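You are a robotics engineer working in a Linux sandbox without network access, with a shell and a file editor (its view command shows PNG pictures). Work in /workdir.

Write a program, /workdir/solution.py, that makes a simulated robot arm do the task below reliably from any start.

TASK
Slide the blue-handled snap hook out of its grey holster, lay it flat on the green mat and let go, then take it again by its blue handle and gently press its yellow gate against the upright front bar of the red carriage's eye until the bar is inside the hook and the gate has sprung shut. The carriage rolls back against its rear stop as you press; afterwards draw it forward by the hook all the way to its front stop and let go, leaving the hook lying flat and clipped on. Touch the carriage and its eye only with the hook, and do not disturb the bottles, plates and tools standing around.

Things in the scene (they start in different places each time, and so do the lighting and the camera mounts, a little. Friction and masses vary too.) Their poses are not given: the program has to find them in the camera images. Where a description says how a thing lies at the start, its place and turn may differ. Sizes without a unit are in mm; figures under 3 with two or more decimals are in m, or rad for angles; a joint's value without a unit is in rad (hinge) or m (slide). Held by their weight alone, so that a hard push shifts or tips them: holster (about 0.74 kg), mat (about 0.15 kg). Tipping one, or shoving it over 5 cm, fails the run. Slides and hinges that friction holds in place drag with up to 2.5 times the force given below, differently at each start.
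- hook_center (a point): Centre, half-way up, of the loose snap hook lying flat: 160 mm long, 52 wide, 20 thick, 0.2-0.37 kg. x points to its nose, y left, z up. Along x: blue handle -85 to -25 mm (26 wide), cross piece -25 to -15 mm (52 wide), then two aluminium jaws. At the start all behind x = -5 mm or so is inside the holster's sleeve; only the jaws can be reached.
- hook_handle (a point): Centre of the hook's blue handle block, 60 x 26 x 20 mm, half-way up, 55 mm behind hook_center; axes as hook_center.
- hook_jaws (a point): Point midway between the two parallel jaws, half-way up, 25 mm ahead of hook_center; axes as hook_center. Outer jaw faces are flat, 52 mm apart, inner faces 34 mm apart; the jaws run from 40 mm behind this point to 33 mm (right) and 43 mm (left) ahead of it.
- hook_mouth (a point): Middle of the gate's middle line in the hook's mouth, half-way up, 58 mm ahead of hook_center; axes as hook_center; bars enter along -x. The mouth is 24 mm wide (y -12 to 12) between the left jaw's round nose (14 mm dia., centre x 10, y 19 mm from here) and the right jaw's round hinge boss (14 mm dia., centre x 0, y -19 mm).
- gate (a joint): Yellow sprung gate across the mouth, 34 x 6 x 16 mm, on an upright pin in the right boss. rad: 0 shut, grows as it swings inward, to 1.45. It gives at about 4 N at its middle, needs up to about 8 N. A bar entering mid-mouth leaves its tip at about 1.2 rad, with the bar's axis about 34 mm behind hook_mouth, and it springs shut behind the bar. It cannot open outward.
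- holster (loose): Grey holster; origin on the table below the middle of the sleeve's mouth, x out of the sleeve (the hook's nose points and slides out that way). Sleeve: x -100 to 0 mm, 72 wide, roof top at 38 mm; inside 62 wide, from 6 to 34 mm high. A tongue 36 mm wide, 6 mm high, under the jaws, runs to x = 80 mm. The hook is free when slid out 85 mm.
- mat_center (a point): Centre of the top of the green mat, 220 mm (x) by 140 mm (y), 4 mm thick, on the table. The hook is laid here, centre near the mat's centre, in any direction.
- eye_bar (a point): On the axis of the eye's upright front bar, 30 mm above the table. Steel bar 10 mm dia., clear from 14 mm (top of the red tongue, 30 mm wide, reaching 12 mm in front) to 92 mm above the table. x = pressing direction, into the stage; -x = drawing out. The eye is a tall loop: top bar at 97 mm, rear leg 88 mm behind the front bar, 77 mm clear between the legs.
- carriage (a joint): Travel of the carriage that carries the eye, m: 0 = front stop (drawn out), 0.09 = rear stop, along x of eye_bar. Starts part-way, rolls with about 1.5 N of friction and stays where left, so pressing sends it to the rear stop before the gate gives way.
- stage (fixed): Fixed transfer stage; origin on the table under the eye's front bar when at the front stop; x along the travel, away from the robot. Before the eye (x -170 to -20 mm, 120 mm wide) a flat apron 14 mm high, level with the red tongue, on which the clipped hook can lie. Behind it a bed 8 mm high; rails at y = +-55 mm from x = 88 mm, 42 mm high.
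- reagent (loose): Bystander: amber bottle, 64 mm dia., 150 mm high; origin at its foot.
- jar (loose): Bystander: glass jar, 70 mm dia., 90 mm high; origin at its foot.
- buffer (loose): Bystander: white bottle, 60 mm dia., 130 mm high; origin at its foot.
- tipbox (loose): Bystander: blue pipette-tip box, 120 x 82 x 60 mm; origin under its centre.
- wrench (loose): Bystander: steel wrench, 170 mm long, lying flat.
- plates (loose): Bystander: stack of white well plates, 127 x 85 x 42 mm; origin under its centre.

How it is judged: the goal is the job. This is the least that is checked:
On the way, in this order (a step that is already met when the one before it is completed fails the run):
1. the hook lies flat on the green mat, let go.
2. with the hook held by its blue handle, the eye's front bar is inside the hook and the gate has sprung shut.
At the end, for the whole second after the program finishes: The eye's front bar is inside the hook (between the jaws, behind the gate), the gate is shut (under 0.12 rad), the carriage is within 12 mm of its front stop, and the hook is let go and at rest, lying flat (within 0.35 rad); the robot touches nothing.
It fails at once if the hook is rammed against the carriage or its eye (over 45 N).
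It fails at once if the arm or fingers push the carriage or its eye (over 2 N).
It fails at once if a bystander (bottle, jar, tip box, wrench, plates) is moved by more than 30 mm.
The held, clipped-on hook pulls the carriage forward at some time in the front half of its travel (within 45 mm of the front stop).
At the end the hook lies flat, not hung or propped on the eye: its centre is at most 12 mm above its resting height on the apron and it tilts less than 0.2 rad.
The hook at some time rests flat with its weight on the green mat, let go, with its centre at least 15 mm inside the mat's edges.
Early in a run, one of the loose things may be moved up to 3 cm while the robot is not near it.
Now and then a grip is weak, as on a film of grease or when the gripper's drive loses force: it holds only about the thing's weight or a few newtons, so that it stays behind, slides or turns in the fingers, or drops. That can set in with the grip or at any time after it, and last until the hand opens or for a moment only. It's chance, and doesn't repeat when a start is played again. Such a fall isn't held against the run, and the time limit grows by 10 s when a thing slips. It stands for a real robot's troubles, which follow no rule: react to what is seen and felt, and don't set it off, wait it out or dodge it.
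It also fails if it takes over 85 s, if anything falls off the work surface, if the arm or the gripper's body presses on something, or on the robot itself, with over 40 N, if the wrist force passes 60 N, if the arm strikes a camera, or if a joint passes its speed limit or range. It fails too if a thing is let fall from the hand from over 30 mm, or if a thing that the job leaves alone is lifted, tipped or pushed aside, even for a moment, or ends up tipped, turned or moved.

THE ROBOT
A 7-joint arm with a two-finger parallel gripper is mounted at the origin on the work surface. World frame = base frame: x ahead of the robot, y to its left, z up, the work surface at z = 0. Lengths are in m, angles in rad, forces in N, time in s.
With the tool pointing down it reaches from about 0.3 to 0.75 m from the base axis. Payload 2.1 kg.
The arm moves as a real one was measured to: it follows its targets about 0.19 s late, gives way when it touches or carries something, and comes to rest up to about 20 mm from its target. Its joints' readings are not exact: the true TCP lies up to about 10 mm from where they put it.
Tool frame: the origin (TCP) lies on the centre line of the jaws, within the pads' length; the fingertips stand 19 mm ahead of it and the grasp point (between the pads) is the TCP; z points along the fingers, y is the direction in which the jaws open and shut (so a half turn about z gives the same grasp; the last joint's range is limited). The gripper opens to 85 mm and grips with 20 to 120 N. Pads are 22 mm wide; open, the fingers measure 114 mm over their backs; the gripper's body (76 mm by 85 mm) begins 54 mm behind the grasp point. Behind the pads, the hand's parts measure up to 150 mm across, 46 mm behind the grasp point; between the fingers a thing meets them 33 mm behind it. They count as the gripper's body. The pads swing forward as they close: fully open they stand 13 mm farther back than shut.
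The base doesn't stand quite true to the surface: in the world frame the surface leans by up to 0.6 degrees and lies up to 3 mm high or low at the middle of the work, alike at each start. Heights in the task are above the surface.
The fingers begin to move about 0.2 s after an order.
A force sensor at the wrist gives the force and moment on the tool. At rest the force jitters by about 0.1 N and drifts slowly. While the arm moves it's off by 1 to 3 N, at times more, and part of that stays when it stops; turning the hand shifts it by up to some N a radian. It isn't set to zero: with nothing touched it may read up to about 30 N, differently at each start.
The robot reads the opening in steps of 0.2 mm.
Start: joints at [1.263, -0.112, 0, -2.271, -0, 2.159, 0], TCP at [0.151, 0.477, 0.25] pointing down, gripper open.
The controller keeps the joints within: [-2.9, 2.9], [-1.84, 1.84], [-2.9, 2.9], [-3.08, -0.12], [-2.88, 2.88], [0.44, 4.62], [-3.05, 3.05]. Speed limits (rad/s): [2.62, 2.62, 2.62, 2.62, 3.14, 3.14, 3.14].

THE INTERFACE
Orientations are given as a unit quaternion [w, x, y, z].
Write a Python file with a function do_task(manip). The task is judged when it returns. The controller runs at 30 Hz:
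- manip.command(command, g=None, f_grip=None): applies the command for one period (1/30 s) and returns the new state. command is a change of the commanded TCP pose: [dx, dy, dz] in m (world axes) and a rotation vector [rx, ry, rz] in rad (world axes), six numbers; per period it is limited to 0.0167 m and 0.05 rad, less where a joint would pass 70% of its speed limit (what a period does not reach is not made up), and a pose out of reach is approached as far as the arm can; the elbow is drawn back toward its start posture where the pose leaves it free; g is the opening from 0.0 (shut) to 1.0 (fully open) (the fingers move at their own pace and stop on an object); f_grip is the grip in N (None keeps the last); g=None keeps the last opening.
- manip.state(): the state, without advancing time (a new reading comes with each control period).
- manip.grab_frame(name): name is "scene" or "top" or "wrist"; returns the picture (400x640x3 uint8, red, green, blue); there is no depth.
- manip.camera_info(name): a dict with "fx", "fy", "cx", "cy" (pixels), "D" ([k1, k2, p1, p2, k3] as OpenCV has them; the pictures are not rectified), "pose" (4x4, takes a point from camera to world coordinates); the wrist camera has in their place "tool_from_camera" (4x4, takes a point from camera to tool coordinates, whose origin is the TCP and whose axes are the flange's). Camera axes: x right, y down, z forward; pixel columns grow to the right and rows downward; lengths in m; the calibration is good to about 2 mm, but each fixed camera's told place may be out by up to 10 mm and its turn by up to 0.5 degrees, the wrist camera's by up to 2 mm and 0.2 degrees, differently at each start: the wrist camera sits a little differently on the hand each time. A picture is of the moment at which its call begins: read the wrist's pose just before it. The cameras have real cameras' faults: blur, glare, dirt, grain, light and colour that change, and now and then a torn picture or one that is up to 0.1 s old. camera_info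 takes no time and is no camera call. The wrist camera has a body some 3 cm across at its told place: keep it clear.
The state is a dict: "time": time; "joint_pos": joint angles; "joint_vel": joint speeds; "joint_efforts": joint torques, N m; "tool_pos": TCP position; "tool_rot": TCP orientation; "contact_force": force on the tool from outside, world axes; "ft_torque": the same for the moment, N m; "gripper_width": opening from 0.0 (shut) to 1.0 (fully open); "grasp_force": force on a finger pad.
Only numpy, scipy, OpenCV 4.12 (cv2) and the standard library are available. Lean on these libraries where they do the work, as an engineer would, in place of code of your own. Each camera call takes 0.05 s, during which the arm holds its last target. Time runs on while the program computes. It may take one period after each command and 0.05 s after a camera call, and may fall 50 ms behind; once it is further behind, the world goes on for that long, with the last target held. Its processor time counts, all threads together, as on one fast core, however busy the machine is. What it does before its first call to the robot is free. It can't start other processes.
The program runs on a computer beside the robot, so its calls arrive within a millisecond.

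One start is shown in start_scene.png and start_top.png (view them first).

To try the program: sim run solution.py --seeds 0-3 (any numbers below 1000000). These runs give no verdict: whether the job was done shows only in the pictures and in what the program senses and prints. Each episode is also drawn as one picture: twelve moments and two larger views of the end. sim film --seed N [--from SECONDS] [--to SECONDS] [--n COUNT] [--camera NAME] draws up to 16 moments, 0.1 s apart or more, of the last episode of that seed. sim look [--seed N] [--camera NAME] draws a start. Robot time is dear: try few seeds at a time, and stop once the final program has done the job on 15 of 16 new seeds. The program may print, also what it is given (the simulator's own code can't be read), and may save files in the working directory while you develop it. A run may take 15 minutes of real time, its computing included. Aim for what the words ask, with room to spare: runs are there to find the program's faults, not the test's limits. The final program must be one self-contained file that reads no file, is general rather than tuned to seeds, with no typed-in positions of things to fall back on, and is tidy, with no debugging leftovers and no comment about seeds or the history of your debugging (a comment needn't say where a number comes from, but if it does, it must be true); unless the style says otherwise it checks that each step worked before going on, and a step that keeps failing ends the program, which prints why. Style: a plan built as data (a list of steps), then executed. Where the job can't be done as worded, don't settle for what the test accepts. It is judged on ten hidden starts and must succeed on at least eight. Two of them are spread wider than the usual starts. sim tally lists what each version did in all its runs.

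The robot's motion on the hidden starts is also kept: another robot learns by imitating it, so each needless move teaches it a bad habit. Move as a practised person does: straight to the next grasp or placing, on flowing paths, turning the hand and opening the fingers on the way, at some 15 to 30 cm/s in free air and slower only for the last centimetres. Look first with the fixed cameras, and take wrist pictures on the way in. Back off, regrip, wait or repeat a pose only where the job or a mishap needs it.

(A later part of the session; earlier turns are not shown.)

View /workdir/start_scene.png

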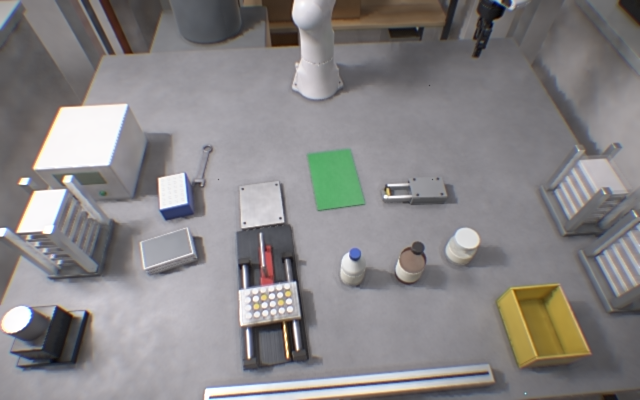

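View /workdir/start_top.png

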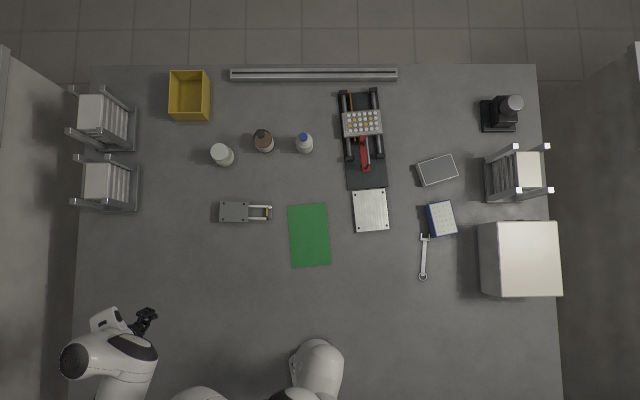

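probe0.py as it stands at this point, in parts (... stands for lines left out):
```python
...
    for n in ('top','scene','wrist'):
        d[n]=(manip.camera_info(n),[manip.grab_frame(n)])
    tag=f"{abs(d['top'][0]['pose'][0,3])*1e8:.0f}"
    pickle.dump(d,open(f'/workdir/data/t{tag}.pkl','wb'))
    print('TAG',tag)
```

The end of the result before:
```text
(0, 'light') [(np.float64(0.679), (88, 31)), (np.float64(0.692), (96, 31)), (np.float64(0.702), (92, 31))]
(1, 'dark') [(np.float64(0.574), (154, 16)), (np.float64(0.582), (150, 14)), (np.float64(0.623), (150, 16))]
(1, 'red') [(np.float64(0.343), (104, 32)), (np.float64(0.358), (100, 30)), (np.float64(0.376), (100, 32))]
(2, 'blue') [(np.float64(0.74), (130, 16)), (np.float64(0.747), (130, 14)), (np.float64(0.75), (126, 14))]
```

```bash
cd /workdir; python3 - <<'E'
s=open('vis.py').read()
s=s[:s.index('def turned_about')]
s=s.replace('disc(0, 0, 90, 35, "light", 24)','disc(0, 0, 91, 31, "light", 20)').replace('150, 15, "dark"','150, 16, "dark"').replace('108, 32, "red"','100, 32, "red"').replace('126, 14, "blue"','128, 15, "blue"')
s+='''def turned_about(point, yaws, slack):
    """Offsets that put a model's point within slack of a seed, at each of the yaws."""
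    shifts = span(slack, 0.004)
    return compose(grid(shifts, shifts, 0, yaws), -point)


def find_mat(view):
    seeds = view.blobs("green", MAT_TOP, 0.012, 0.05, 0.2)
    return view.search(MAT, seeds, turned_about(pose(), span(np.pi / 2, 0.05), 0.008))


def find_holster(view):
    gate = compose(HOOK_IN_HOLSTER, pose(0.058, 0, 0.004))
    seeds = view.blobs("yellow", gate[2], 3e-5, 9e-4, 0.18)
    return view.search(FULL_HOLSTER, seeds, turned_about(gate, span(np.pi, 0.05), 0.004))


def find_stage(view):
    seeds = view.blobs("red", APRON_TOP, 4e-4, 6e-3, 0.3)
    slides = grid(np.arange(-0.17, -0.02, 0.006), span(0.006, 0.006), -APRON_TOP)
    return view.search(STAGE, seeds, compose(grid(yaw=span(1.3, 0.04))[:, None], slides).reshape(-1, 4))


def find_in_all(views, find, model, name):
    """The find that fits all the views best."""
    finds = np.array([fit for fit, _ in map(find, views) if fit is not None])
    scores = np.mean([view.scores(model, finds) for view in views], 0) if len(finds) else np.zeros(1)
    if scores.max() < 0.25:
        raise StepFailed(f"the {name} is not to be seen")
    return finds[scores.argmax()]


class Estimate:
    """A thing's pose: a first guess, then the median of the latest fits, so that a stale picture is outvoted."""

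    def __init__(self, guess):
        self.pose, self.fits = guess.copy(), []

    def add(self, fit):
        self.fits.append(fit)
        self.pose = np.median(self.fits[-4:], 0)

    def match(self, view, model, least):
        """The model's fit near the present pose, looking farther if the thing may have been moved."""
        for reach, turn in ((0.008, 0.04), (0.048, 0.16))[len(self.fits) < 2:]:
            offsets = grid(span(reach, 0.004), span(reach, 0.004), 0, span(turn, 0.04))
            fit, score = view.search(model, [self.pose], offsets, free_height=True)
            if score > least and abs(fit[2] - self.pose[2]) < 0.025:
                return fit
        return None


# ---------------------------------------------------------------- the robot

PERIOD = 1 / 30
FULL_OPENING = 0.085
GRIP_FORCE = 100
FAST, NEAR, TOUCH = 0.26, 0.08, 0.035
TURN_RATE = 1.15
DOWN = Rotation.from_euler("x", np.pi)

Leg = namedtuple("Leg", "goal speed")


class Robot:
    """Smooth, accurate moves: a guide point runs along the legs of a route, a sliding window rounds off
    its path, and feedback on the measured pose takes out the arm's lag, friction and sag."""

    WINDOW = np.linspace(-0.45, 0, 19)
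    WEIGHTS = np.hanning(19) / np.hanning(19).sum()
    LAG, GAIN, INTEGRAL_GAIN = 0.19, 1.0, 6.0
    TRIM_LIMIT = np.repeat([0.03, 0.08], 3)

    def __init__(self, manip):
        self.manip = manip
        self.read(manip.state())
        self.target = self.pose[:3].copy(), self.rotation
        self.trim = np.zeros(6)
        self.opening = FULL_OPENING
        self.halt()
        self.tare()

    def read(self, state):
        self.time = state["time"]
        self.rotation = Rotation.from_quat(state["tool_rot"], scalar_first=True)
        ahead = self.rotation.apply([1, 0, 0])
        self.pose = pose(*state["tool_pos"], np.arctan2(ahead[1], ahead[0]))
        self.width = state["gripper_width"] * FULL_OPENING
        self.raw_force = np.array(state["contact_force"])

    def tare(self):
        self.zero_force = self.raw_force

    @property
    def force(self):
        """Force on the hand since the last tare: ahead, left, up."""
        return compose(pose(yaw=-self.pose[3]), pose(*(self.raw_force - self.zero_force)))[:3]

    def halt(self):
        self.guide = self.reference = self.pose.copy()
        self.trail = deque([(self.time - 1, self.guide), (self.time, self.guide)], maxlen=30)

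    def smoothed(self, time):
        times, guides = zip(*self.trail)
        return np.array([np.interp(time + self.WINDOW, times, axis) @ self.WEIGHTS for axis in np.transpose(guides)])

    def tick(self, hold=0.0):
        """One control period; hold is how much longer than that the target will stand."""
        self.read(self.manip.state())
        self.trail.append((self.time + PERIOD, self.guide))
        self.reference = self.smoothed(self.time)
        upright = Rotation.from_euler("z", self.reference[3]) * DOWN
        error = np.r_[self.reference[:3] - self.pose[:3], (upright * self.rotation.inv()).as_rotvec()]
        self.trim = np.clip(self.trim + self.INTEGRAL_GAIN * PERIOD * error, -self.TRIM_LIMIT, self.TRIM_LIMIT)
        correction = self.trim + self.GAIN * error
        soon, later = (self.smoothed(self.time + hold / 2 + n * PERIOD) for n in (0.5, 2.5))
        aim = soon + (later - soon) * (self.LAG - PERIOD / 2) / (2 * PERIOD)
        turn = Rotation.from_rotvec(correction[3:]) * Rotation.from_euler("z", aim[3]) * DOWN * self.target[1].inv()
        shift, turn = aim[:3] + correction[:3] - self.target[0], turn.as_rotvec()
        shift /= max(1, np.linalg.norm(shift) / 0.015)
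        turn /= max(1, np.linalg.norm(turn) / 0.049)
        self.target = self.target[0] + shift, Rotation.from_rotvec(turn) * self.target[1]
        self.read(self.manip.command(np.r_[shift, turn], g=self.opening / FULL_OPENING, f_grip=GRIP_FORCE))

    def follow(self, route, look=None, until=None, settle=0.0, limit=20):
        """Run along route(), a list of legs that is asked for anew each period so that it follows the estimates.

        look() is called a few times a second to take a picture. Returns True if until() stopped the move.
        Without settle, it returns while the hand still moves, so that the next route flows on from this one.
        """
        self.leg, arrived = 0, None
        last = next_look = self.time
        while arrived is None or self.time < arrived + settle:
            legs, now = route(), self.manip.state()["time"]
            budget, last = np.clip(now - last, PERIOD, 0.1), now
            while budget > 0:
                goal, speed = legs[self.leg]
                gap = self.reachable(goal) - self.guide
                needed = max(np.linalg.norm(gap[:3]) / speed, abs(gap[3]) / TURN_RATE, 1e-6)
                self.guide = self.guide + gap * min(1, budget / needed)
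                budget -= needed
                if budget > 0 and self.leg == len(legs) - 1:
                    arrived = arrived or now
                    break
                self.leg += budget > 0
            looking = look is not None and now >= next_look
            self.tick(0.05 * looking)
            if until and until():
                self.halt()
                return True
            if np.linalg.norm(self.force) > limit:
                self.halt()
                raise StepFailed(f"the hand met {np.linalg.norm(self.force):.0f} N")
            if looking:
                next_look = now + 0.24
                look()
        return False

    @staticmethod
    def reachable(goal):
        """The goal with its yaw kept within the last joint's range."""
        bearing = np.arctan2(goal[1], goal[0])
        return pose(*goal[:3], np.clip(wrap(goal[3]), max(bearing - 3.0, -3.0), min(bearing + 3.0, 3.0)))

    def wait(self, seconds, until=lambda: False):
        deadline = self.time + seconds
        while self.time < deadline and not until():
            self.tick()

    def fixed_view(self, name):
        info = self.manip.camera_info(name)
        return View(self.manip.grab_frame(name), info, np.array(info["pose"]))

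    def wrist_view(self):
        self.read(self.manip.state())
        info, tool = self.manip.camera_info("wrist"), np.eye(4)
        tool[:3, :3], tool[:3, 3] = self.rotation.as_matrix(), self.pose[:3]
        view = View(cv2.medianBlur(self.manip.grab_frame("wrist"), 3), info, tool @ info["tool_from_camera"])
        half = self.width / 2
        tip = 0.020 - 0.013 * (self.width / FULL_OPENING) ** 2
        parts = [grid([-0.003, 0.04], [-0.07, 0.07], [-0.046, -0.1])]
        for side in (-1, 1):
            parts.append(grid([-0.012, 0.012], side * (half + np.array([-0.001, 0.012])), [tip, tip - 0.045]))
            parts.append(grid([-0.018, 0.02], side * np.array([half - 0.004, half + 0.035]), [tip - 0.045, -0.09]))
        view.hide([self.rotation.apply(part[:, :3]) + self.pose[:3] for part in parts])
        return view


# ---------------------------------------------------------------- the job

Grip = namedtuple("Grip", "hand width opening")  # hand: the TCP's pose in the hook's frame
BOTH_JAWS = Grip(pose(0.020, 0, 0.009), 0.052, 0.076)
ONE_JAW = [Grip(pose(0.020, y, 0.012), 0.009, 0.028) for y in (-0.0215, 0.0215)]
BY_HANDLE = Grip(pose(-0.053, 0, 0.012), 0.026, 0.070)

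HALF_THICK = 0.010
CARRY_HEIGHT = 0.038  # of the hook's centre
CLIP_HEIGHT = 0.033
REAR_STOP = 0.090
NOSE = 0.075  # along the hook: its foremost point,
BAR_WELL_INSIDE = 0.009  # the bar's axis well past the gate's swing,
BAR_ON_GATE = 0.050  # and the bar's axis when the shut gate pulls on it
HOOK_OUTLINE = np.vstack([grid([-0.085, -0.055], [-0.013, 0.013]), grid([-0.025, 0.025, NOSE], [-0.026, 0.026])])
HAND_OUTLINE = np.vstack([grid([-0.018, 0.018], [-0.068, 0.068]), grid([-0.085, 0.038], [-0.03, 0.03])])


def discs(frame, xs, ys, radius):
    centres = compose(frame, grid(xs, ys))[:, :2]
    return np.column_stack([centres, np.full(len(centres), radius)])


def clearance(outline, poses, obstacles):
    """Least distance, at each pose, between an outline and discs given as rows of x, y, radius."""
    points = compose(poses[:, None], outline).reshape(-1, 4)[:, :2]
    return (cdist(points, obstacles[:, :2]) - obstacles[:, 2]).reshape(len(poses), -1).min(1)


class Job:
    """What is known of the scene, and the steps that act on it."""

    def __init__(self, manip):
        self.robot = Robot(manip)
        self.grip = None

    # ---- looking

    def survey(self):
        views = [self.robot.fixed_view(name) for name in ("top", "scene")]
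        stages = [find_stage(view) for view in views]
        stage = np.mean([fit for fit, _ in stages], 0)
        for view, (fit, _) in zip(views, stages):
            view.centre[:2] += (stage - fit)[:2]
        self.stage = Estimate(find_in_all(views, find_stage, STAGE, "stage"))
        self.mat = Estimate(find_in_all(views, find_mat, MAT, "mat"))
        self.holster = Estimate(find_in_all(views, find_holster, FULL_HOLSTER, "holster"))
        self.hook = Estimate(compose(self.holster.pose, HOOK_IN_HOLSTER))
        self.travel = self.carriage_travel(views, self.stage.pose)
        places = pose(*(self.holster.pose + self.mat.pose)[:2] / 2) + grid(span(0.36, 0.006), span(0.42, 0.006))
        self.bottles = np.array([[*places[sum(view.scores(model, places, 0.005) for view in views).argmax(), :2], radius]
                                 for radius, model in BOTTLES])

    @staticmethod
    def carriage_travel(views, stage):
        travels = np.arange(-0.006, REAR_STOP + 0.006, 0.001)
        return travels[sum(view.scores(TONGUE_END, compose(stage, grid(travels))) for view in views).argmax()]

    def watch_holster(self):
        view = self.robot.wrist_view()
        fit = self.holster.match(view, FULL_HOLSTER, 0.4)
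        if fit is not None:
            holster, _ = view.refine(HOLSTER, fit, free_height=True)
            self.holster.add(holster)
            hook, score = view.search(JAWS, [compose(holster, HOOK_IN_HOLSTER)],
                                      grid(span(0.012, 0.003), span(0.006, 0.003), 0, span(0.08, 0.04)))
            if score > 0.4:
                self.hook.add(hook)

    def watch_surroundings(self, view):
        for estimate, model in ((self.mat, MAT), (self.stage, APRON)):
            if np.linalg.norm(self.robot.pose[:2] - estimate.pose[:2]) < 0.22:
                fit = estimate.match(view, model, 0.38)
                if fit is not None:
                    estimate.add(fit)

    def watch_hook(self):
        view = self.robot.wrist_view()
        fit = self.hook.match(view, HOOK, 0.35)
        if fit is not None:
            self.hook.add(fit)

    def watch_load(self):
        view = self.robot.wrist_view()
        self.watch_surroundings(view)

    # ---- handling

    def hand_at(self, frame, speed, **hook):
        """The leg that brings the held hook to a pose in a frame."""
        return Leg(compose(compose(frame, pose(**hook)), self.held), speed)

    def detour(self, start, goal):
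        """The least shift of the half-way point that keeps hook and hand clear between two poses of the hook."""
        low = np.vstack([discs(self.holster.pose, [-0.08, -0.05, -0.02], [-0.016, 0.016], 0.028),
                         discs(self.stage.pose, [0.1, 0.14, 0.18], [-0.055, 0.055], 0.024),
                         discs(self.stage.pose, self.travel + np.array([0, 0.03, 0.06]), 0, 0.008)])

        def cost(shift):
            via = (start + goal) / 2 + shift
            path = np.vstack([np.linspace(start, via, 10), np.linspace(via, goal, 10)])
            length = np.linalg.norm(np.diff(path[:, :2], axis=0), axis=1).sum()
            room = np.minimum(clearance(HOOK_OUTLINE, path, np.vstack([low, self.bottles])),
                              clearance(HAND_OUTLINE, compose(path, self.held), self.bottles) - 0.015)
            return length + 2 * np.maximum(0.018 - room, 0).sum() + 0.01 * np.linalg.norm(shift)

        return min(grid(span(0.08, 0.02), span(0.08, 0.02)), key=cost)

    def close_on(self, grip):
        robot = self.robot
        robot.opening = 0
        robot.wait(1.2, lambda: robot.width < grip.width + 0.002)
        robot.wait(0.15)
        self.grip = grip
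        self.held = relative(self.hook.pose, robot.pose)
        self.held[[1, 3]] = grip.hand[[1, 3]]  # the pads centre and square the hook
        self.check_width()

    def check_width(self):
        if abs(self.robot.width - self.grip.width) > 0.004:
            raise StepFailed(f"the fingers stand {self.robot.width * 1e3:.0f} mm apart")

    def let_go(self, opening):
        robot = self.robot
        robot.opening = opening
        robot.wait(1.0, lambda: robot.width > self.grip.width + 0.008)
        self.hook = Estimate(compose(robot.pose, -self.held))
        self.grip = None

    def touch_down(self, leg):
        """Go on slowly toward a leg below the surface until the hook bears on it."""
        robot = self.robot
        robot.tare()
        if not robot.follow(lambda: [leg], until=lambda: self.check_width() or robot.force[2] > 6, settle=0.5):
            raise StepFailed("the hook did not touch down")

    # ---- steps

    def take_by_jaws(self):
        slide = compose(self.hook.pose, grid(np.linspace(0, 0.12, 7)))

        def room(grip):
            return clearance(HAND_OUTLINE, compose(slide, grip.hand), self.bottles).min()

        grip = BOTH_JAWS if room(BOTH_JAWS) > 0.03 else max(ONE_JAW, key=room)

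        def route():
            goal = compose(self.hook.pose, grip.hand)
            return [Leg(goal + pose(z=0.13), FAST), Leg(goal + pose(z=0.045), 0.15), Leg(goal, NEAR)]

        self.robot.opening = grip.opening
        self.robot.follow(route, self.watch_holster, settle=0.3)
        if len(self.hook.fits) < 2:
            raise StepFailed("the wrist camera did not find the hook")
        self.close_on(grip)

    def lay_on_mat(self):
        robot, mat = self.robot, self.mat
        start = compose(robot.pose, -self.held)
        out = compose(start, pose(HOOK_IN_HOLSTER[0] + 0.098 - relative(self.holster.pose, start)[0], 0, 0.003))
        mat.pose[2] = self.holster.pose[2] + MAT_TOP
        yaw = self.stage.pose[3]
        lifted = compose(out, pose(0.015, 0, CARRY_HEIGHT - HOOK_IN_HOLSTER[2] - 0.006))
        shift = self.detour(lifted, pose(*mat.pose[:3], yaw))

        def route():
            spot = pose(*mat.pose[:3], yaw)
            above = spot + pose(z=CARRY_HEIGHT - MAT_TOP)
            return [self.hand_at(start, NEAR, x=0.015, z=0.003), self.hand_at(out, 0.12), self.hand_at(lifted, 0.14),
                    self.hand_at((lifted + above) / 2 + shift, FAST), self.hand_at(above, FAST),
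                    self.hand_at(spot, NEAR, z=HALF_THICK + 0.008)]

        robot.tare()
        robot.follow(route, self.watch_load, self.check_width)
        self.touch_down(Leg(robot.guide - pose(z=0.022), TOUCH))
        self.let_go(max(self.grip.opening, 0))

    def take_by_handle(self):
        robot = self.robot
        start = robot.pose

        def route():
            goal = compose(self.hook.pose, BY_HANDLE.hand)
            if robot.leg > 0:
                robot.opening = BY_HANDLE.opening
            return [Leg(start + pose(z=0.035), 0.15), Leg(goal + pose(z=0.035), 0.15), Leg(goal, NEAR)]

        robot.tare()
        robot.follow(route, self.watch_hook, settle=0.2)
        self.close_on(BY_HANDLE)

    def clip_on(self):
        robot, stage = self.robot, self.stage
        start = compose(robot.pose, -self.held)
        if not stage.fits:
            stage.pose[2] = self.mat.pose[2] - MAT_TOP
        lifted = start + pose(z=CARRY_HEIGHT - HALF_THICK - MAT_TOP)
        line_up = self.travel - NOSE - 0.03
        shift = self.detour(lifted, compose(stage.pose, pose(line_up)))

        def route():
            before = compose(stage.pose, pose(line_up, 0, CARRY_HEIGHT))
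            return [self.hand_at(lifted, 0.12), self.hand_at((lifted + before) / 2 + shift, FAST),
                    self.hand_at(before, 0.18), self.hand_at(stage.pose, 0.06, x=line_up + 0.025, z=CLIP_HEIGHT),
                    self.hand_at(stage.pose, 0.05, x=REAR_STOP - BAR_WELL_INSIDE, z=CLIP_HEIGHT)]

        robot.tare()
        robot.follow(route, self.watch_load, self.check_width, settle=0.35)

    def draw_forward(self):
        robot, stage = self.robot, self.stage

        def route():
            return [self.hand_at(stage.pose, 0.10, x=0.015 - BAR_ON_GATE, z=CLIP_HEIGHT - 0.002),
                    self.hand_at(stage.pose, 0.025, x=-0.015 - BAR_ON_GATE, z=CLIP_HEIGHT - 0.002)]

        robot.tare()
        if not robot.follow(route, self.watch_load, lambda: self.check_width() or robot.force[0] > 9, settle=0.4):
            raise StepFailed("the hook did not meet the front stop")

    def leave_clipped(self):
        robot = self.robot
        robot.follow(lambda: [Leg(compose(robot.reference, pose(0.002)), NEAR)])
        self.touch_down(Leg(robot.guide - pose(z=0.022), TOUCH))
        self.let_go(0.05)
        away = compose(robot.pose, pose(-0.02, 0, 0.11))
        robot.follow(lambda: [Leg(away, 0.2)], settle=0.45)


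Step = namedtuple("Step", "name action")
PLAN = [
    Step("survey", Job.survey),
    Step("take by jaws", Job.take_by_jaws),
    Step("lay on mat", Job.lay_on_mat),
    Step("take by handle", Job.take_by_handle),
    Step("clip on", Job.clip_on),
    Step("draw forward", Job.draw_forward),
    Step("leave clipped", Job.leave_clipped),
]


def do_task(manip):
    job = Job(manip)
    for step in PLAN:
        step.action(job)
'''
s=s.replace('import namedtuple','import deque, namedtuple').replace('HOOK_IN_HOLSTER = pose(0.005','MAT_TOP, APRON_TOP = 0.004, 0.014\nHOOK_IN_HOLSTER = pose(0.005').replace('BOTTLES = [','TONGUE_END = end(-12, -1, -12, 12, 14, "red", 7, 4)\nBOTTLES = [').replace('< 1.0]','< 0.9]')
open('solution.py','w').write(s)
E
cat > harness.py <<'E'

# ======== development recorder
import pickle, traceback
np.set_printoptions(precision=1,suppress=True,linewidth=200)
_do=do_task
class Rec:
    def __init__(s,m): s.m=m;s.log=[];s.pics=[];s.step='';s.t0=0;s.job=None;s.n={}
    def command(s,c,g=None,f_grip=None):
        g,f_grip=FAULT(s,g,f_grip)
        st=s.m.command(c,g=g,f_grip=f_grip);r=s.job.robot;s.log.append((s.step,st,r.reference.copy(),r.force,r.trim.copy(),getattr(r,'leg',0)));return st
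    def state(s): return s.m.state()
    def camera_info(s,n): return s.m.camera_info(n)
    def grab_frame(s,n):
        st=s.m.state();im=s.m.grab_frame(n);j=s.job
        s.pics.append((n,st,s.m.camera_info(n),im,s.step,{k:v.pose.copy() for k,v in vars(j).items() if isinstance(v,Estimate)},np.copy(getattr(j,'held',0))));return im
def FAULT(s,g,f): return g,f
def do_task(manip):
    r=Rec(manip);tag=f"{abs(manip.camera_info('top')['pose'][0,3])*1e8:.0f}";fits=[]
    def w(step):
        def a(job):
            r.job=job;r.step=step.name;r.t0=manip.state()['time'];r.n[r.step]=r.n.get(r.step,0)+1;print(f"[{r.t0:.1f} {step.name}]",end=' ');return step.action(job)
        return step._replace(action=a)
    PLAN[:]=[w(p) for p in PLAN]
    add=Estimate.add
    def add2(s,f):
        fits.append((manip.state()['time'],[k for k,v in vars(r.job).items() if v is s][0],f.copy(),r.job.robot.pose.copy()));add(s,f)
    Estimate.add=add2
    try: _do(r)
    except Exception: print(traceback.format_exc())
    finally:
        print('TAG',tag);pickle.dump((r.log,r.pics,fits),open(f'/workdir/data/t{tag}.pkl','wb'))
E
cat > go.sh <<'E'
cat solution.py harness.py $2 > dev.py; sim run dev.py --seeds $1 > o.txt; cat o.txt
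python3 - <<'P'
import re,os
for b in re.split(r'\n(?=seed \d+:)',open('o.txt').read()):
    m=re.match(r'seed (\d+):.*?TAG (\d+)',b,re.S)
    if m and os.path.exists(f'data/t{m[2]}.pkl'): os.rename(f'data/t{m[2]}.pkl',f'data/r{m[1]}.pkl')
P
E
cat > show.py <<'E'
from u import *
import sys
np.set_printoptions(precision=1)
log,pics,fits=pickle.load(open(f'data/r{sys.argv[1]}.pkl','rb'))
a,b,k=float(sys.argv[2]),float(sys.argv[3]),int(sys.argv[4])
if k:
  for n,s,ref,f,trim,leg in [l for l in log if a<=l[1]['time']<=b][::k]:
    r=R.from_quat(s['tool_rot'],scalar_first=True);e=(r*(R.from_euler('z',ref[3])*R.from_euler('x',np.pi)).inv()).as_rotvec()
    i=[l[1]['time'] for l in log].index(s['time']);ref=log[min(i+1,len(log)-1)][2]
    print(f"{s['time']:.2f} {n[:8]} {leg:d}",s['tool_pos']*1e3,'e',(s['tool_pos']-ref[:3])*1e3,np.degrees(e),'F',f,f"w{s['gripper_width']*85:.1f} g{s['grasp_force']:.0f}")
if len(sys.argv)>5:
  for t,n,f,p in fits:
    if a<=t<=b: print(f'{t:.2f}',n,f*[1e3,1e3,1e3,57.3],p*[1e3,1e3,1e3,57.3])
P=[p for p in pics if a<=p[1]['time']<=b and p[0]=='wrist'];P=[P[int(i)] for i in np.linspace(0,len(P)-1,20)]
I=[cv2.putText(p[3][:340,130:560].copy(),f"{p[1]['time']:.2f} {p[4]}",(5,20),0,.6,(255,255,0),2) for p in P]
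cv2.imwrite('m.png',np.vstack([np.hstack(I[i:i+4]) for i in range(0,20,4)])[...,::-1])
E
bash go.sh 3; python3 show.py 3 0 99 4 f
```

View /workdir/m.png

```text
seed 3: ran (18.69 s, 1.19 s of it while the program computed)
  peaks (forces smoothed over 0.04 s; joint_speed as a share of its limit): {'wrist_N': 41.61, 'joint_speed': 0.54}
  printed:
    [0.0 survey] [0.8 take by jaws] [5.4 lay on mat] [8.9 take by handle] [10.9 clip on] [15.0 draw forward] [15.6 leave clipped] TAG 37330918
seed 3 drawn, picture: /workdir/pics/film_28_3.png
1 run
0.82 take by  0 [151.4 476.3 248.3] e [-9.8  9.3  3.3] [-0.2  0.1  4.5] F [-0.   0.1  0. ] w85.1 g0
1.07 take by  0 [159.6 469.7 244. ] e [-13.4  13.2   2.2] [-0.6  0.3  5.5] F [ 0.7  2.  -0.5] w76.8 g0
1.30 take by  0 [193.6 444.3 232.6] e [ 7.8 -1.  -5.7] [-0.7  0.7  5.9] F [ 0.3 -0.8 -0.3] w75.9 g0
1.48 take by  0 [203.4 429.6 234.5] e [-1.1  0.7  1.1] [-0.2  0.6  5.5] F [ 0.4 -2.1 -0. ] w75.9 g0
1.67 take by  0 [219.6 413.8 232.2] e [-5.8  3.2  4.4] [ 0.6 -0.2  5.1] F [-2.   1.   1.4] w75.9 g0
1.80 take by  0 [243.  394.5 222.4] e [ 2.2 -2.5 -1.3] [ 0.6 -0.5  5.6] F [ 0.1 -0.4  1. ] w75.9 g0
2.03 take by  0 [268.3 370.3 214.9] e [ 1.  -3.3 -1.7] [ 0.1 -0.1  6.2] F [ 0.5 -1.4  0.2] w75.9 g0
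2.27 take by  0 [286.1 356.3 214.3] e [-4.9  3.7  4.1] [ 0.1 -0.2  6.8] F [ 0.7 -1.6  0.5] w75.9 g0
2.45 take by  0 [309.9 335.  208.1] e [ 0.4 -1.3  2.9] [ 0.3 -0.2  7.6] F [-1.2 -1.2  3.1] w75.9 g0
2.58 take by  0 [329.  315.5 199.4] e [ 5.  -7.9 -1.9] [ 0.2 -0.1  7.7] F [ 0.2 -2.4  0.1] w75.9 g0
2.77 take by  0 [340.4 303.9 192.8] e [-4.8 -0.8 -2.8] [-0.1  0.1  7.2] F [ 1.6 -0.5  0.1] w75.9 g0
2.95 take by  0 [360.1 289.2 191.6] e [-6.3  3.7  1.9] [-0.  -0.   6.9] F [-1.7 -1.3 -1. ] w75.9 g0
3.08 take by  0 [384.7 269.  188.9] e [ 2.8 -2.3  3.5] [ 0.1 -0.2  7.4] F [ 1.  -2.1  0.3] w75.9 g0
3.27 take by  0 [406.8 244.6 176.3] e [ 3.2 -6.  -2.7] [-0.3 -0.1  6.6] F [ 3.1 -1.1 -0.2] w75.9 g0
3.45 take by  1 [419.5 232.9 169.3] e [-5.5  5.1 -1.2] [-0.7  0.1  6.3] F [-0.8 -2.  -0.3] w75.9 g0
3.58 take by  1 [436.4 218.  167.1] e [0.7 2.7 7.7] [-0.5 -0.1  5.2] F [-2.  -1.8  1.1] w75.9 g0
3.77 take by  1 [452.4 198.7 142.3] e [ 14.1 -12.6   8.1] [ 0.6 -0.3 -4.9] F [3.2 0.7 1.9] w75.9 g0
3.95 take by  2 [436.  212.9  98.5] e [-2.1  2.9 -8.2] [-0.4  0.4 -1.9] F [1. 1. 1.] w75.9 g0
4.08 take by  2 [425.  226.3  75.9] e [-12.8  17.5 -11.6] [-0.6  0.6  1.6] F [-1.4 -3.2 -1.1] w75.9 g0
4.27 take by  2 [442.2 203.6  69.7] e [ 4.8 -4.1  2.4] [ 0.3 -0.3 -0.8] F [ 0.3  0.7 -1.2] w75.9 g0
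4.45 take by  2 [445.7 192.4  60.5] e [  8.7 -15.2   8.2] [ 0.  -0.2 -0.5] F [3.6 0.8 1.1] w75.9 g0
4.58 take by  2 [433.9 212.7  42.8] e [-2.6  5.   1.1] [0.1 0.1 1.6] F [-0.3 -0.8  0.7] w75.9 g0
4.77 take by  2 [426.9 219.2  19.3] e [ -8.7  11.3 -11.3] [0.  0.3 0.8] F [ 0.  -1.  -1.4] w75.9 g0
4.90 take by  2 [435.  204.6  17.9] e [ -0.2  -3.9 -10.8] [-0.2  0.1 -1. ] F [ 0.3 -1.9 -1.8] w75.9 g0
5.03 take by  2 [447.1 200.2  28.1] e [12.1 -8.8 -0.4] [ 0.4 -1.  -1.7] F [ 3.1  0.4 -0.7] w75.9 g0
5.17 take by  2 [441.6 210.6  35.3] e [6.6 1.6 6.8] [ 0.6 -0.5 -0.2] F [2.4 0.3 0.4] w58.5 g0
5.30 take by  2 [434.5 219.9  36.4] e [-0.5 10.9  7.9] [ 0.6 -0.2  1.2] F [ 0.   0.5 -0.8] w48.6 g109
5.48 lay on m 0 [435.5 216.7  36.3] e [0.6 7.8 7.6] [ 0.5 -0.2  0.7] F [-0.5 -0.6  2.4] w48.6 g107
5.62 lay on m 1 [437.6 211.9  36.3] e [2.8 4.5 4.5] [ 0.4 -0.2 -0.1] F [-0.2 -0.3  3. ] w48.6 g107
5.80 lay on m 1 [437.3 202.8  36.5] e [ 2.5  6.7 -2.1] [-0.1 -0.3 -0.7] F [-0.1  1.2 -1. ] w48.6 g107
5.98 lay on m 1 [434.6 175.8  36.6] e [-0.6  0.6 -2.8] [-0.4  0.3 -0.2] F [-0.6  1.  -4.9] w48.6 g106
6.12 lay on m 1 [434.2 148.2  36.8] e [ -1.4 -10.9  -2.6] [-0.6  0.7 -0.2] F [ 3.1  0.7 -7.9] w48.6 g106
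6.30 lay on m 2 [434.4 132.5  36.7] e [-1.7 -4.8 -3.2] [-0.4  0.3 -0.3] F [ 2.3  0.6 -8.3] w48.6 g106
6.48 lay on m 3 [433.8 122.9  37.9] e [ -2.8   5.1 -10.1] [-0.3  0.3  0.2] F [  1.7   0.8 -13.8] w48.6 g105
6.62 lay on m 3 [436.5 104.6  44.1] e [ -0.8  -2.6 -10.3] [-0.2  0.1 -0.7] F [  2.4   0.2 -15.4] w48.6 g105
6.80 lay on m 3 [441.3  86.7  61.9] e [ 2.6 -9.5  6.1] [ 0.3 -0.1 -1.8] F [  3.4   1.5 -14.1] w48.6 g105
6.98 lay on m 3 [435.1  89.4  62. ] e [-5.1  3.7  5.8] [ 0.3  0.1 -1.6] F [  2.9   0.6 -14.7] w48.6 g105
7.12 lay on m 3 [429.2  86.6  54.5] e [-12.2   8.6  -1.9] [ 0.   0.9 -2. ] F [  1.5  -0.2 -15.6] w48.6 g105
7.30 lay on m 4 [441.   60.1  54.9] e [-1.8 -7.4 -1.9] [-0.   0.4 -1.6] F [  3.6  -1.4 -16.3] w48.6 g105
7.48 lay on m 4 [449.4  49.8  58.6] e [ 5.8 -7.7  1.5] [-0.  -0.4 -1.3] F [  5.   -2.8 -13.9] w48.6 g105
7.62 lay on m 4 [445.8  59.4  57. ] e [ 2.1  8.9 -0.3] [ 0.1 -0.2 -1.7] F [  3.2  -1.5 -15. ] w48.6 g105
7.80 lay on m 4 [441.4  48.1  53.7] e [-2.4  7.2 -3.9] [ 0.2  0.4 -0.7] F [  1.7  -2.3 -14.8] w48.6 g105
7.98 lay on m 4 [445.1  19.3  56.2] e [  1.1 -12.   -1.8] [ 0.2  0.  -0.4] F [  1.2  -4.2 -14.1] w48.6 g105
8.12 lay on m 5 [447.3  15.2  59.4] e [-2.8 -7.7  1.3] [ 0.1 -0.4 -1.1] F [  2.   -5.1 -14.5] w48.6 g105
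8.30 lay on m 0 [459.3  25.9  62.9] e [-7.4 13.3 10. ] [ 0.1 -1.2  3.3] F [ 0.6 -0.2  0.7] w48.6 g105
8.43 lay on m 0 [474.7  15.9  57.1] e [ 5.8  4.6 12.1] [ 0.  -1.2  3. ] F [ 1.6 -2.2  2.2] w48.6 g105
8.57 lay on m 0 [474.2  -3.3  35.5] e [-0.  0.  0.] [-0.3  0.8  0.6] F [ 2.9 -5.3  0. ] w48.6 g115
8.70 lay on m 0 [476.3  -3.3  35. ] e [ 2.1  0.  -0.5] [-0.3  0.4 -0.6] F [-1.3 -3.6 13.7] w48.6 g110
8.83 lay on m 0 [475.8  -5.7  33.9] e [ 1.7 -2.4 -1.6] [-0.3  0.4 -0.1] F [ 1.6 -1.5  2.3] w56.8 g0
9.02 take by  0 [474.1 -10.3  30.4] e [-0.2 -6.8 -6.2] [-0.2  0.5 -0. ] F [ 0.7 -1.1 -0.2] w75.9 g0
9.15 take by  1 [475.2  -6.5  32.1] e [  0.9  -1.2 -19.6] [-0.1  0.2  0.3] F [ 0.8 -0.6 -1. ] w75.9 g0
9.33 take by  1 [480.6  -3.7  56.1] e [11.7  5.5 -8.3] [ 0.1 -0.6  0.5] F [ 0.6 -0.6  0.2] w74.6 g0
9.52 take by  1 [461.4 -17.5  85.6] e [14.7  1.  18.5] [ 0.2 -0.3 -0.7] F [ 2.6 -1.1  3.5] w70.1 g0
9.65 take by  2 [426.6 -30.6  79.1] e [ 3.7 -2.5 13.7] [ 0.3  0.4 -0.6] F [ 0.6 -0.9  3.6] w70.1 g0
9.83 take by  2 [386.5 -33.2  47.3] e [-27.7  -1.4 -12.2] [0.2 0.8 0.1] F [-2.7  2.3 -1.4] w70.1 g0
10.02 take by  2 [412.6 -32.9  53.7] e [-0.4 -0.7  8.1] [ 0.  -1.1  0.5] F [-0.6 -0.6 -2. ] w70.1 g0
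10.15 take by  2 [429.3 -34.   53.2] e [16.3 -1.8 19.7] [-0.1 -1.7  0.6] F [ 2.8 -0.8  3.1] w70.1 g0
10.33 take by  2 [404.2 -33.2  17.2] e [ -8.8  -1.  -13.7] [-0.   2.   0.7] F [-1.  -0.4 -0.4] w70.1 g0
10.47 take by  2 [411.1 -33.3  21.6] e [-1.8 -1.  -9.1] [-0.1  0.4  0.4] F [-0.8  0.1 -1. ] w61.8 g0
10.60 take by  2 [418.6 -33.3  30.6] e [ 5.6 -1.1 -0.1] [-0.2 -1.   0.1] F [0.7 0.3 0.2] w42.0 g0
10.73 take by  2 [419.3 -32.4  34.6] e [ 6.4 -0.1  3.9] [-0.1 -1.   0.1] F [1.4 0.6 0.7] w23.2 g94
10.87 take by  2 [418.2 -32.3  34.6] e [ 5.2 -0.   3.8] [-0.1 -0.8  0.1] F [ 2.  -0.5  5.8] w23.1 g98
11.11 clip on 0 [418.1 -32.2  34.5] e [ 4.4  0.  -0.3] [-0.1 -0.8  0.1] F [ 0.5 -0.2  1.2] w23.1 g98
11.35 clip on 1 [409.4 -31.1  39.6] e [ -8.1   5.8 -14. ] [ 0.2  1.3 -0.1] F [-2.   0.9 -7.1] w23.1 g97
11.59 clip on 1 [419.5 -53.5  65.1] e [-0.9 24.3  6.2] [ 0.2 -0.1 -1.5] F [-1.6  1.  -7.1] w23.1 g98
11.83 clip on 1 [ 417.5 -113.8   71. ] e [-5.6 15.9 11.7] [-0.1 -0.3 -0.3] F [-3.3 -0.3 -8.8] w23.1 g98
12.07 clip on 2 [ 415.  -172.8   58.4] e [-12.5   8.6  -2.4] [-0.3  0.6 -0.6] F [-2.4 -1.3 -8.9] w23.1 g98
12.26 clip on 3 [ 427.5 -214.7   54.4] e [-6.2  0.7 -8.6] [-0.1  0.1  0.1] F [-2.6  0.9 -7.8] w23.1 g98
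12.44 clip on 3 [ 449.7 -257.7   66.6] e [  4.9 -27.5   2.7] [-0.2  0.1 -0.4] F [-2.3 -2.5 -8.2] w23.1 g98
12.57 clip on 4 [ 462.4 -256.7   71.9] e [ 10.3 -27.4   9.6] [-0.2 -0.2  0.2] F [-1.8 -4.  -5.8] w23.1 g98
12.76 clip on 4 [ 461.5 -207.1   53.5] e [-0.4 18.8 -6. ] [1.1 1.3 1.7] F [ 0.9  3.5 -8.1] w23.1 g98
12.94 clip on 4 [ 467.1 -208.1   51.3] e [-3.6 14.4 -7.3] [0.4 0.4 0.4] F [-0.9  8.3 -8.2] w23.1 g98
13.07 clip on 4 [ 474.4 -236.2   62.8] e [ -2.4 -16.3   4.4] [-0.5 -1.  -1.6] F [-2.8 -1.5 -7.4] w23.1 g103
13.26 clip on 4 [ 481.5 -225.7   62.6] e [-3.9 -9.1  4.5] [ 0.2 -0.1  0.3] F [-3.6 -0.  -7.7] w23.1 g99
13.44 clip on 4 [ 494.8 -207.3   54.6] e [ 0.9  5.9 -3.2] [ 0.2  0.3 -0.1] F [-4.6 -2.2 -7.6] w23.1 g99
13.57 clip on 4 [ 501.3 -207.6   53. ] e [ 1.1  3.3 -4.6] [-0.   0.1 -0.2] F [-5.1  1.9 -9.7] w23.1 g99
13.76 clip on 4 [ 505.9 -210.9   56.2] e [-2.8 -3.2 -1.1] [-0.2 -0.1 -0.2] F [-6.1  1.4 -9.2] w23.1 g99
13.94 clip on 4 [ 511.8 -209.6   57.9] e [-5.5 -5.1  0.9] [-0.   0.3  0.3] F [-8.8 -0.2 -9.3] w23.1 g99
14.07 clip on 4 [ 521.  -207.8   57.2] e [-2.6 -5.6  0.4] [-0.1  0.  -0.1] F [-9.3 -0.3 -8.1] w23.1 g99
14.26 clip on 4 [ 539.3 -200.8   57.7] e [ 7.2 -1.8  1.1] [-0.2 -0.8 -0.2] F [-5.  -3.4 -8.3] w23.1 g99
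14.44 clip on 4 [ 548.3 -188.4   57. ] e [7.5 7.5 0.7] [ 0.2 -0.5  0.7] F [-0.6  0.7 -7.9] w23.1 g99
14.57 clip on 4 [ 548.  -185.5   55.7] e [ 0.9  8.2 -0.5] [0.4 0.  0.5] F [-1.6  1.4 -8.3] w23.1 g99
14.76 clip on 4 [ 555.1 -191.6   56.9] e [-0.3 -0.7  0.8] [-0.1 -0.3 -0.1] F [-2.4  0.8 -7.9] w23.1 g99
14.94 clip on 4 [ 563.1 -191.4   56.7] e [ 3.5 -1.4  0.7] [ 0.  -0.1  0.1] F [-1.8  0.2 -8.2] w23.1 g99
15.12 draw for 0 [ 563.5 -189.6   54. ] e [ 3.9  1.2 -2. ] [0.1 0.2 0.1] F [-0.4  0.8 -0.2] w23.1 g99
15.26 draw for 0 [ 563.1 -190.1   53.8] e [ 7.5  2.8 -2.2] [0.1 0.2 0. ] F [-0.   0.6  0.3] w23.1 g99
15.44 draw for 0 [ 549.  -197.8   51. ] e [ 8.3  1.4 -4.8] [ 0.1  1.  -0.9] F [ 1.2  1.5 -0.4] w23.1 g99
15.62 draw for 0 [ 523.  -212.2   52.6] e [ 0.  0. -0.] [-0.1  0.4 -0.9] F [-0.3  0.2 -1.3] w23.1 g99
15.76 leave cl 0 [ 512.1 -215.4   58.1] e [-11.1  -3.4   5.6] [-0.3 -0.3  0.3] F [-3.9 -0.1  0.8] w23.1 g99
15.89 leave cl 0 [ 515.2 -213.7   58.6] e [-8.9 -2.   7.3] [-0.3 -0.5  0.5] F [-6.  -0.1  1. ] w23.1 g99
16.02 leave cl 0 [ 523.2 -209.6   52.2] e [-1.6  1.8  4.5] [-0.1 -0.4  0.5] F [-4.4 -0.6  1. ] w23.1 g99
16.16 leave cl 0 [ 529.3 -209.5   46.8] e [ 3.1 -1.2  0.3] [-0.1 -0.2 -0.1] F [-4.6 -0.5  3.4] w23.1 g102
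16.29 leave cl 0 [ 530.5 -210.    47. ] e [ 4.3 -1.7  0.4] [-0.1 -0.3 -0.1] F [-5.1  0.1  5.6] w23.1 g100
16.43 leave cl 0 [ 529.5 -209.3   45.7] e [ 3.3 -1.  -0.8] [-0.  -0.2 -0.1] F [-5.2 -0.2  4.2] w41.2 g0
16.56 leave cl 0 [ 528.  -208.1   44.5] e [ 2.2  0.4 -4.4] [ 0.  -0.  -0.1] F [-5.  -0.1  3.6] w49.9 g0
16.69 leave cl 0 [ 527.4 -207.7   47. ] e [  3.5   1.8 -15.9] [ 0.1  0.1 -0.1] F [-4.8  0.1  2.7] w49.9 g0
16.82 leave cl 0 [ 526.3 -208.    69.7] e [  5.7   3.5 -18. ] [ 0.4  0.4 -0.1] F [-3.7  0.9  0.6] w49.9 g0
16.96 leave cl 0 [ 523.6 -213.9  119.8] e [ 6.6 -0.2  5.7] [ 0.2 -0.  -0.3] F [-3.8  2.4  3.6] w49.9 g0
17.09 leave cl 0 [ 516.2 -220.5  167.6] e [ 2.6 -4.8 28.6] [-0.3 -1.  -0.7] F [-4.1  0.3  8.2] w49.9 g0
17.23 leave cl 0 [ 503.6 -217.6  175.3] e [-8.1 -0.7 21.8] [-0.2 -0.7 -0.8] F [-4.6 -0.3  7.8] w49.9 g0
17.36 leave cl 0 [ 494.9 -210.9  151.4] e [-16.4   6.2  -4.7] [ 0.6  1.4 -0.3] F [-5.8 -0.1  3.3] w49.9 g0
0.93 holster [439.9 250.4  15.7 -91.4] [151.4 476.3 248.3  72.4]
0.93 hook [439.8 243.6  31.7 -91.6] [151.4 476.3 248.3  72.4]
1.17 holster [438.9 249.8  16.  -91.8] [159.6 469.7 244.   70.4]
1.17 hook [439.3 242.7  32.  -91.7] [159.6 469.7 244.   70.4]
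1.38 holster [439.6 247.7  14.8 -91.5] [196.9 440.9 232.2  58.6]
1.38 hook [439.9 240.2  30.8 -91.4] [196.9 440.9 232.2  58.6]
1.63 holster [440.  246.6  14.7 -90.9] [208.5 422.8 235.3  43.4]
1.63 hook [439.6 238.9  30.7 -91.4] [208.5 422.8 235.3  43.4]
2.67 holster [438.1 241.5  12.7 -91. ] [332.2 312.2 197.7 -18.5]
2.67 hook [437.9 233.9  28.7 -90.5] [332.2 312.2 197.7 -18.5]
2.92 holster [440.6 239.2   7.1 -90.4] [347.8 298.1 191.8 -34.9]
2.92 hook [440.1 230.4  23.1 -90.5] [347.8 298.1 191.8 -34.9]
3.17 holster [440.7 237.4   5.7 -90.4] [390.3 263.6 187.2 -51.7]
3.17 hook [437.9 228.6  21.7 -89.2] [390.3 263.6 187.2 -51.7]
3.42 holster [438.3 235.8   5.7 -91. ] [412.6 238.1 170.9 -68.5]
3.42 hook [437.6 228.   21.7 -89.7] [412.6 238.1 170.9 -68.5]
3.67 holster [438.2 234.9   6.2 -91. ] [441.  213.2 165.1 -85. ]
3.67 hook [436.8 227.3  22.2 -89.6] [441.  213.2 165.1 -85. ]
3.92 holster [436.8 236.4   3.5 -90. ] [447.2 201.6 119.  -95.2]
3.92 hook [435.5 227.1  19.5 -90. ] [447.2 201.6 119.  -95.2]
4.17 holster [436.5 238.    4.  -90.2] [426.2 225.6  73.1 -88.3]
4.17 hook [435.5 229.5  20.  -90.4] [426.2 225.6  73.1 -88.3]
4.42 holster [434.8 237.3   2.7 -90.5] [448.4 189.9  67.2 -90.8]
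4.42 hook [433.8 228.5  18.7 -89.9] [448.4 189.9  67.2 -90.8]
4.67 holster [435.3 238.7   3.6 -90. ] [431.1 217.3  37.8 -88. ]
4.67 hook [434.5 229.8  19.6 -90. ] [431.1 217.3  37.8 -88. ]
7.95 mat [460.2   8.    8.1  -1.8] [443.3  31.   54.4  -3.2]
8.20 mat [459.7   7.3   7.8  -2.1] [448.   17.1  59.9  13.2]
8.95 hook [461.7 -11.4  19.3  22.6] [475.   -8.4  32.2  22.3]
9.20 hook [461.6 -10.9  18.4  23.3] [475.2  -6.5  32.1  22.5]
9.45 hook [461.8 -12.6  19.1  23.2] [478.1  -6.2  69.7  22.4]
9.70 hook [462.9 -11.7  12.5  22.8] [426.6 -30.6  79.1  22.2]
10.20 hook [463.8  -9.3  10.3  23.4] [429.3 -34.   53.2  23.7]
11.73 stage [ 533.6 -193.4    7.9   23.5] [420.6 -59.1  68.2  21.5]
11.97 stage [ 531.6 -194.8    9.5   23.2] [ 416.1 -121.4   70.    22.3]
12.16 mat [454.2   6.4   4.5  -0.9] [ 415.7 -179.3   56.6   22.5]
12.16 stage [ 530.3 -198.1    5.2   23.3] [ 415.7 -179.3   56.6   22.5]
12.41 stage [ 527.8 -199.4    3.3   23.3] [ 438.5 -241.3   59.2   23.3]
12.66 stage [ 527.7 -201.5    3.    22.7] [ 463.3 -250.3   70.2   24. ]
12.91 mat [454.    5.1   3.   -0.5] [ 464.1 -197.5   47.9   24.5]
12.91 stage [ 530.1 -201.2    4.4   22.8] [ 464.1 -197.5   47.9   24.5]
13.16 stage [ 528.3 -201.4    3.3   23. ] [ 473.6 -237.7   63.9   22. ]
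13.41 stage [ 529.3 -201.8    3.4   22.8] [ 488.8 -213.8   58.    23.6]
13.66 mat [454.7   1.4   4.6  -1.2] [ 502.2 -208.4   53.2   23. ]
13.66 stage [ 530.2 -201.6    4.    23. ] [ 502.2 -208.4   53.2   23. ]
13.91 stage [ 530.1 -201.9    3.7   23. ] [ 508.6 -210.6   57.9   23.2]
14.16 stage [ 530.3 -201.6    3.8   23.4] [ 524.  -207.1   57.2   22.9]
14.41 stage [ 530.2 -203.3    4.    22.8] [ 547.4 -195.1   58.1   23.2]
14.66 mat [455.8   1.    4.   -1.3] [ 548.7 -186.3   55.8   23.4]
14.66 stage [ 530.4 -203.8    4.3   22.9] [ 548.7 -186.3   55.8   23.4]
14.91 stage [ 530.3 -204.3    4.    22.6] [ 560.2 -192.3   57.3   23. ]
15.09 stage [ 530.5 -204.5    3.9   22.6] [ 564.  -189.8   55.    23. ]
15.34 stage [ 530.1 -204.8    4.    22.4] [ 562.3 -190.6   53.5   22.8]
15.59 stage [ 530.2 -203.     3.6   23. ] [ 535.3 -205.9   50.9   21.6]
```

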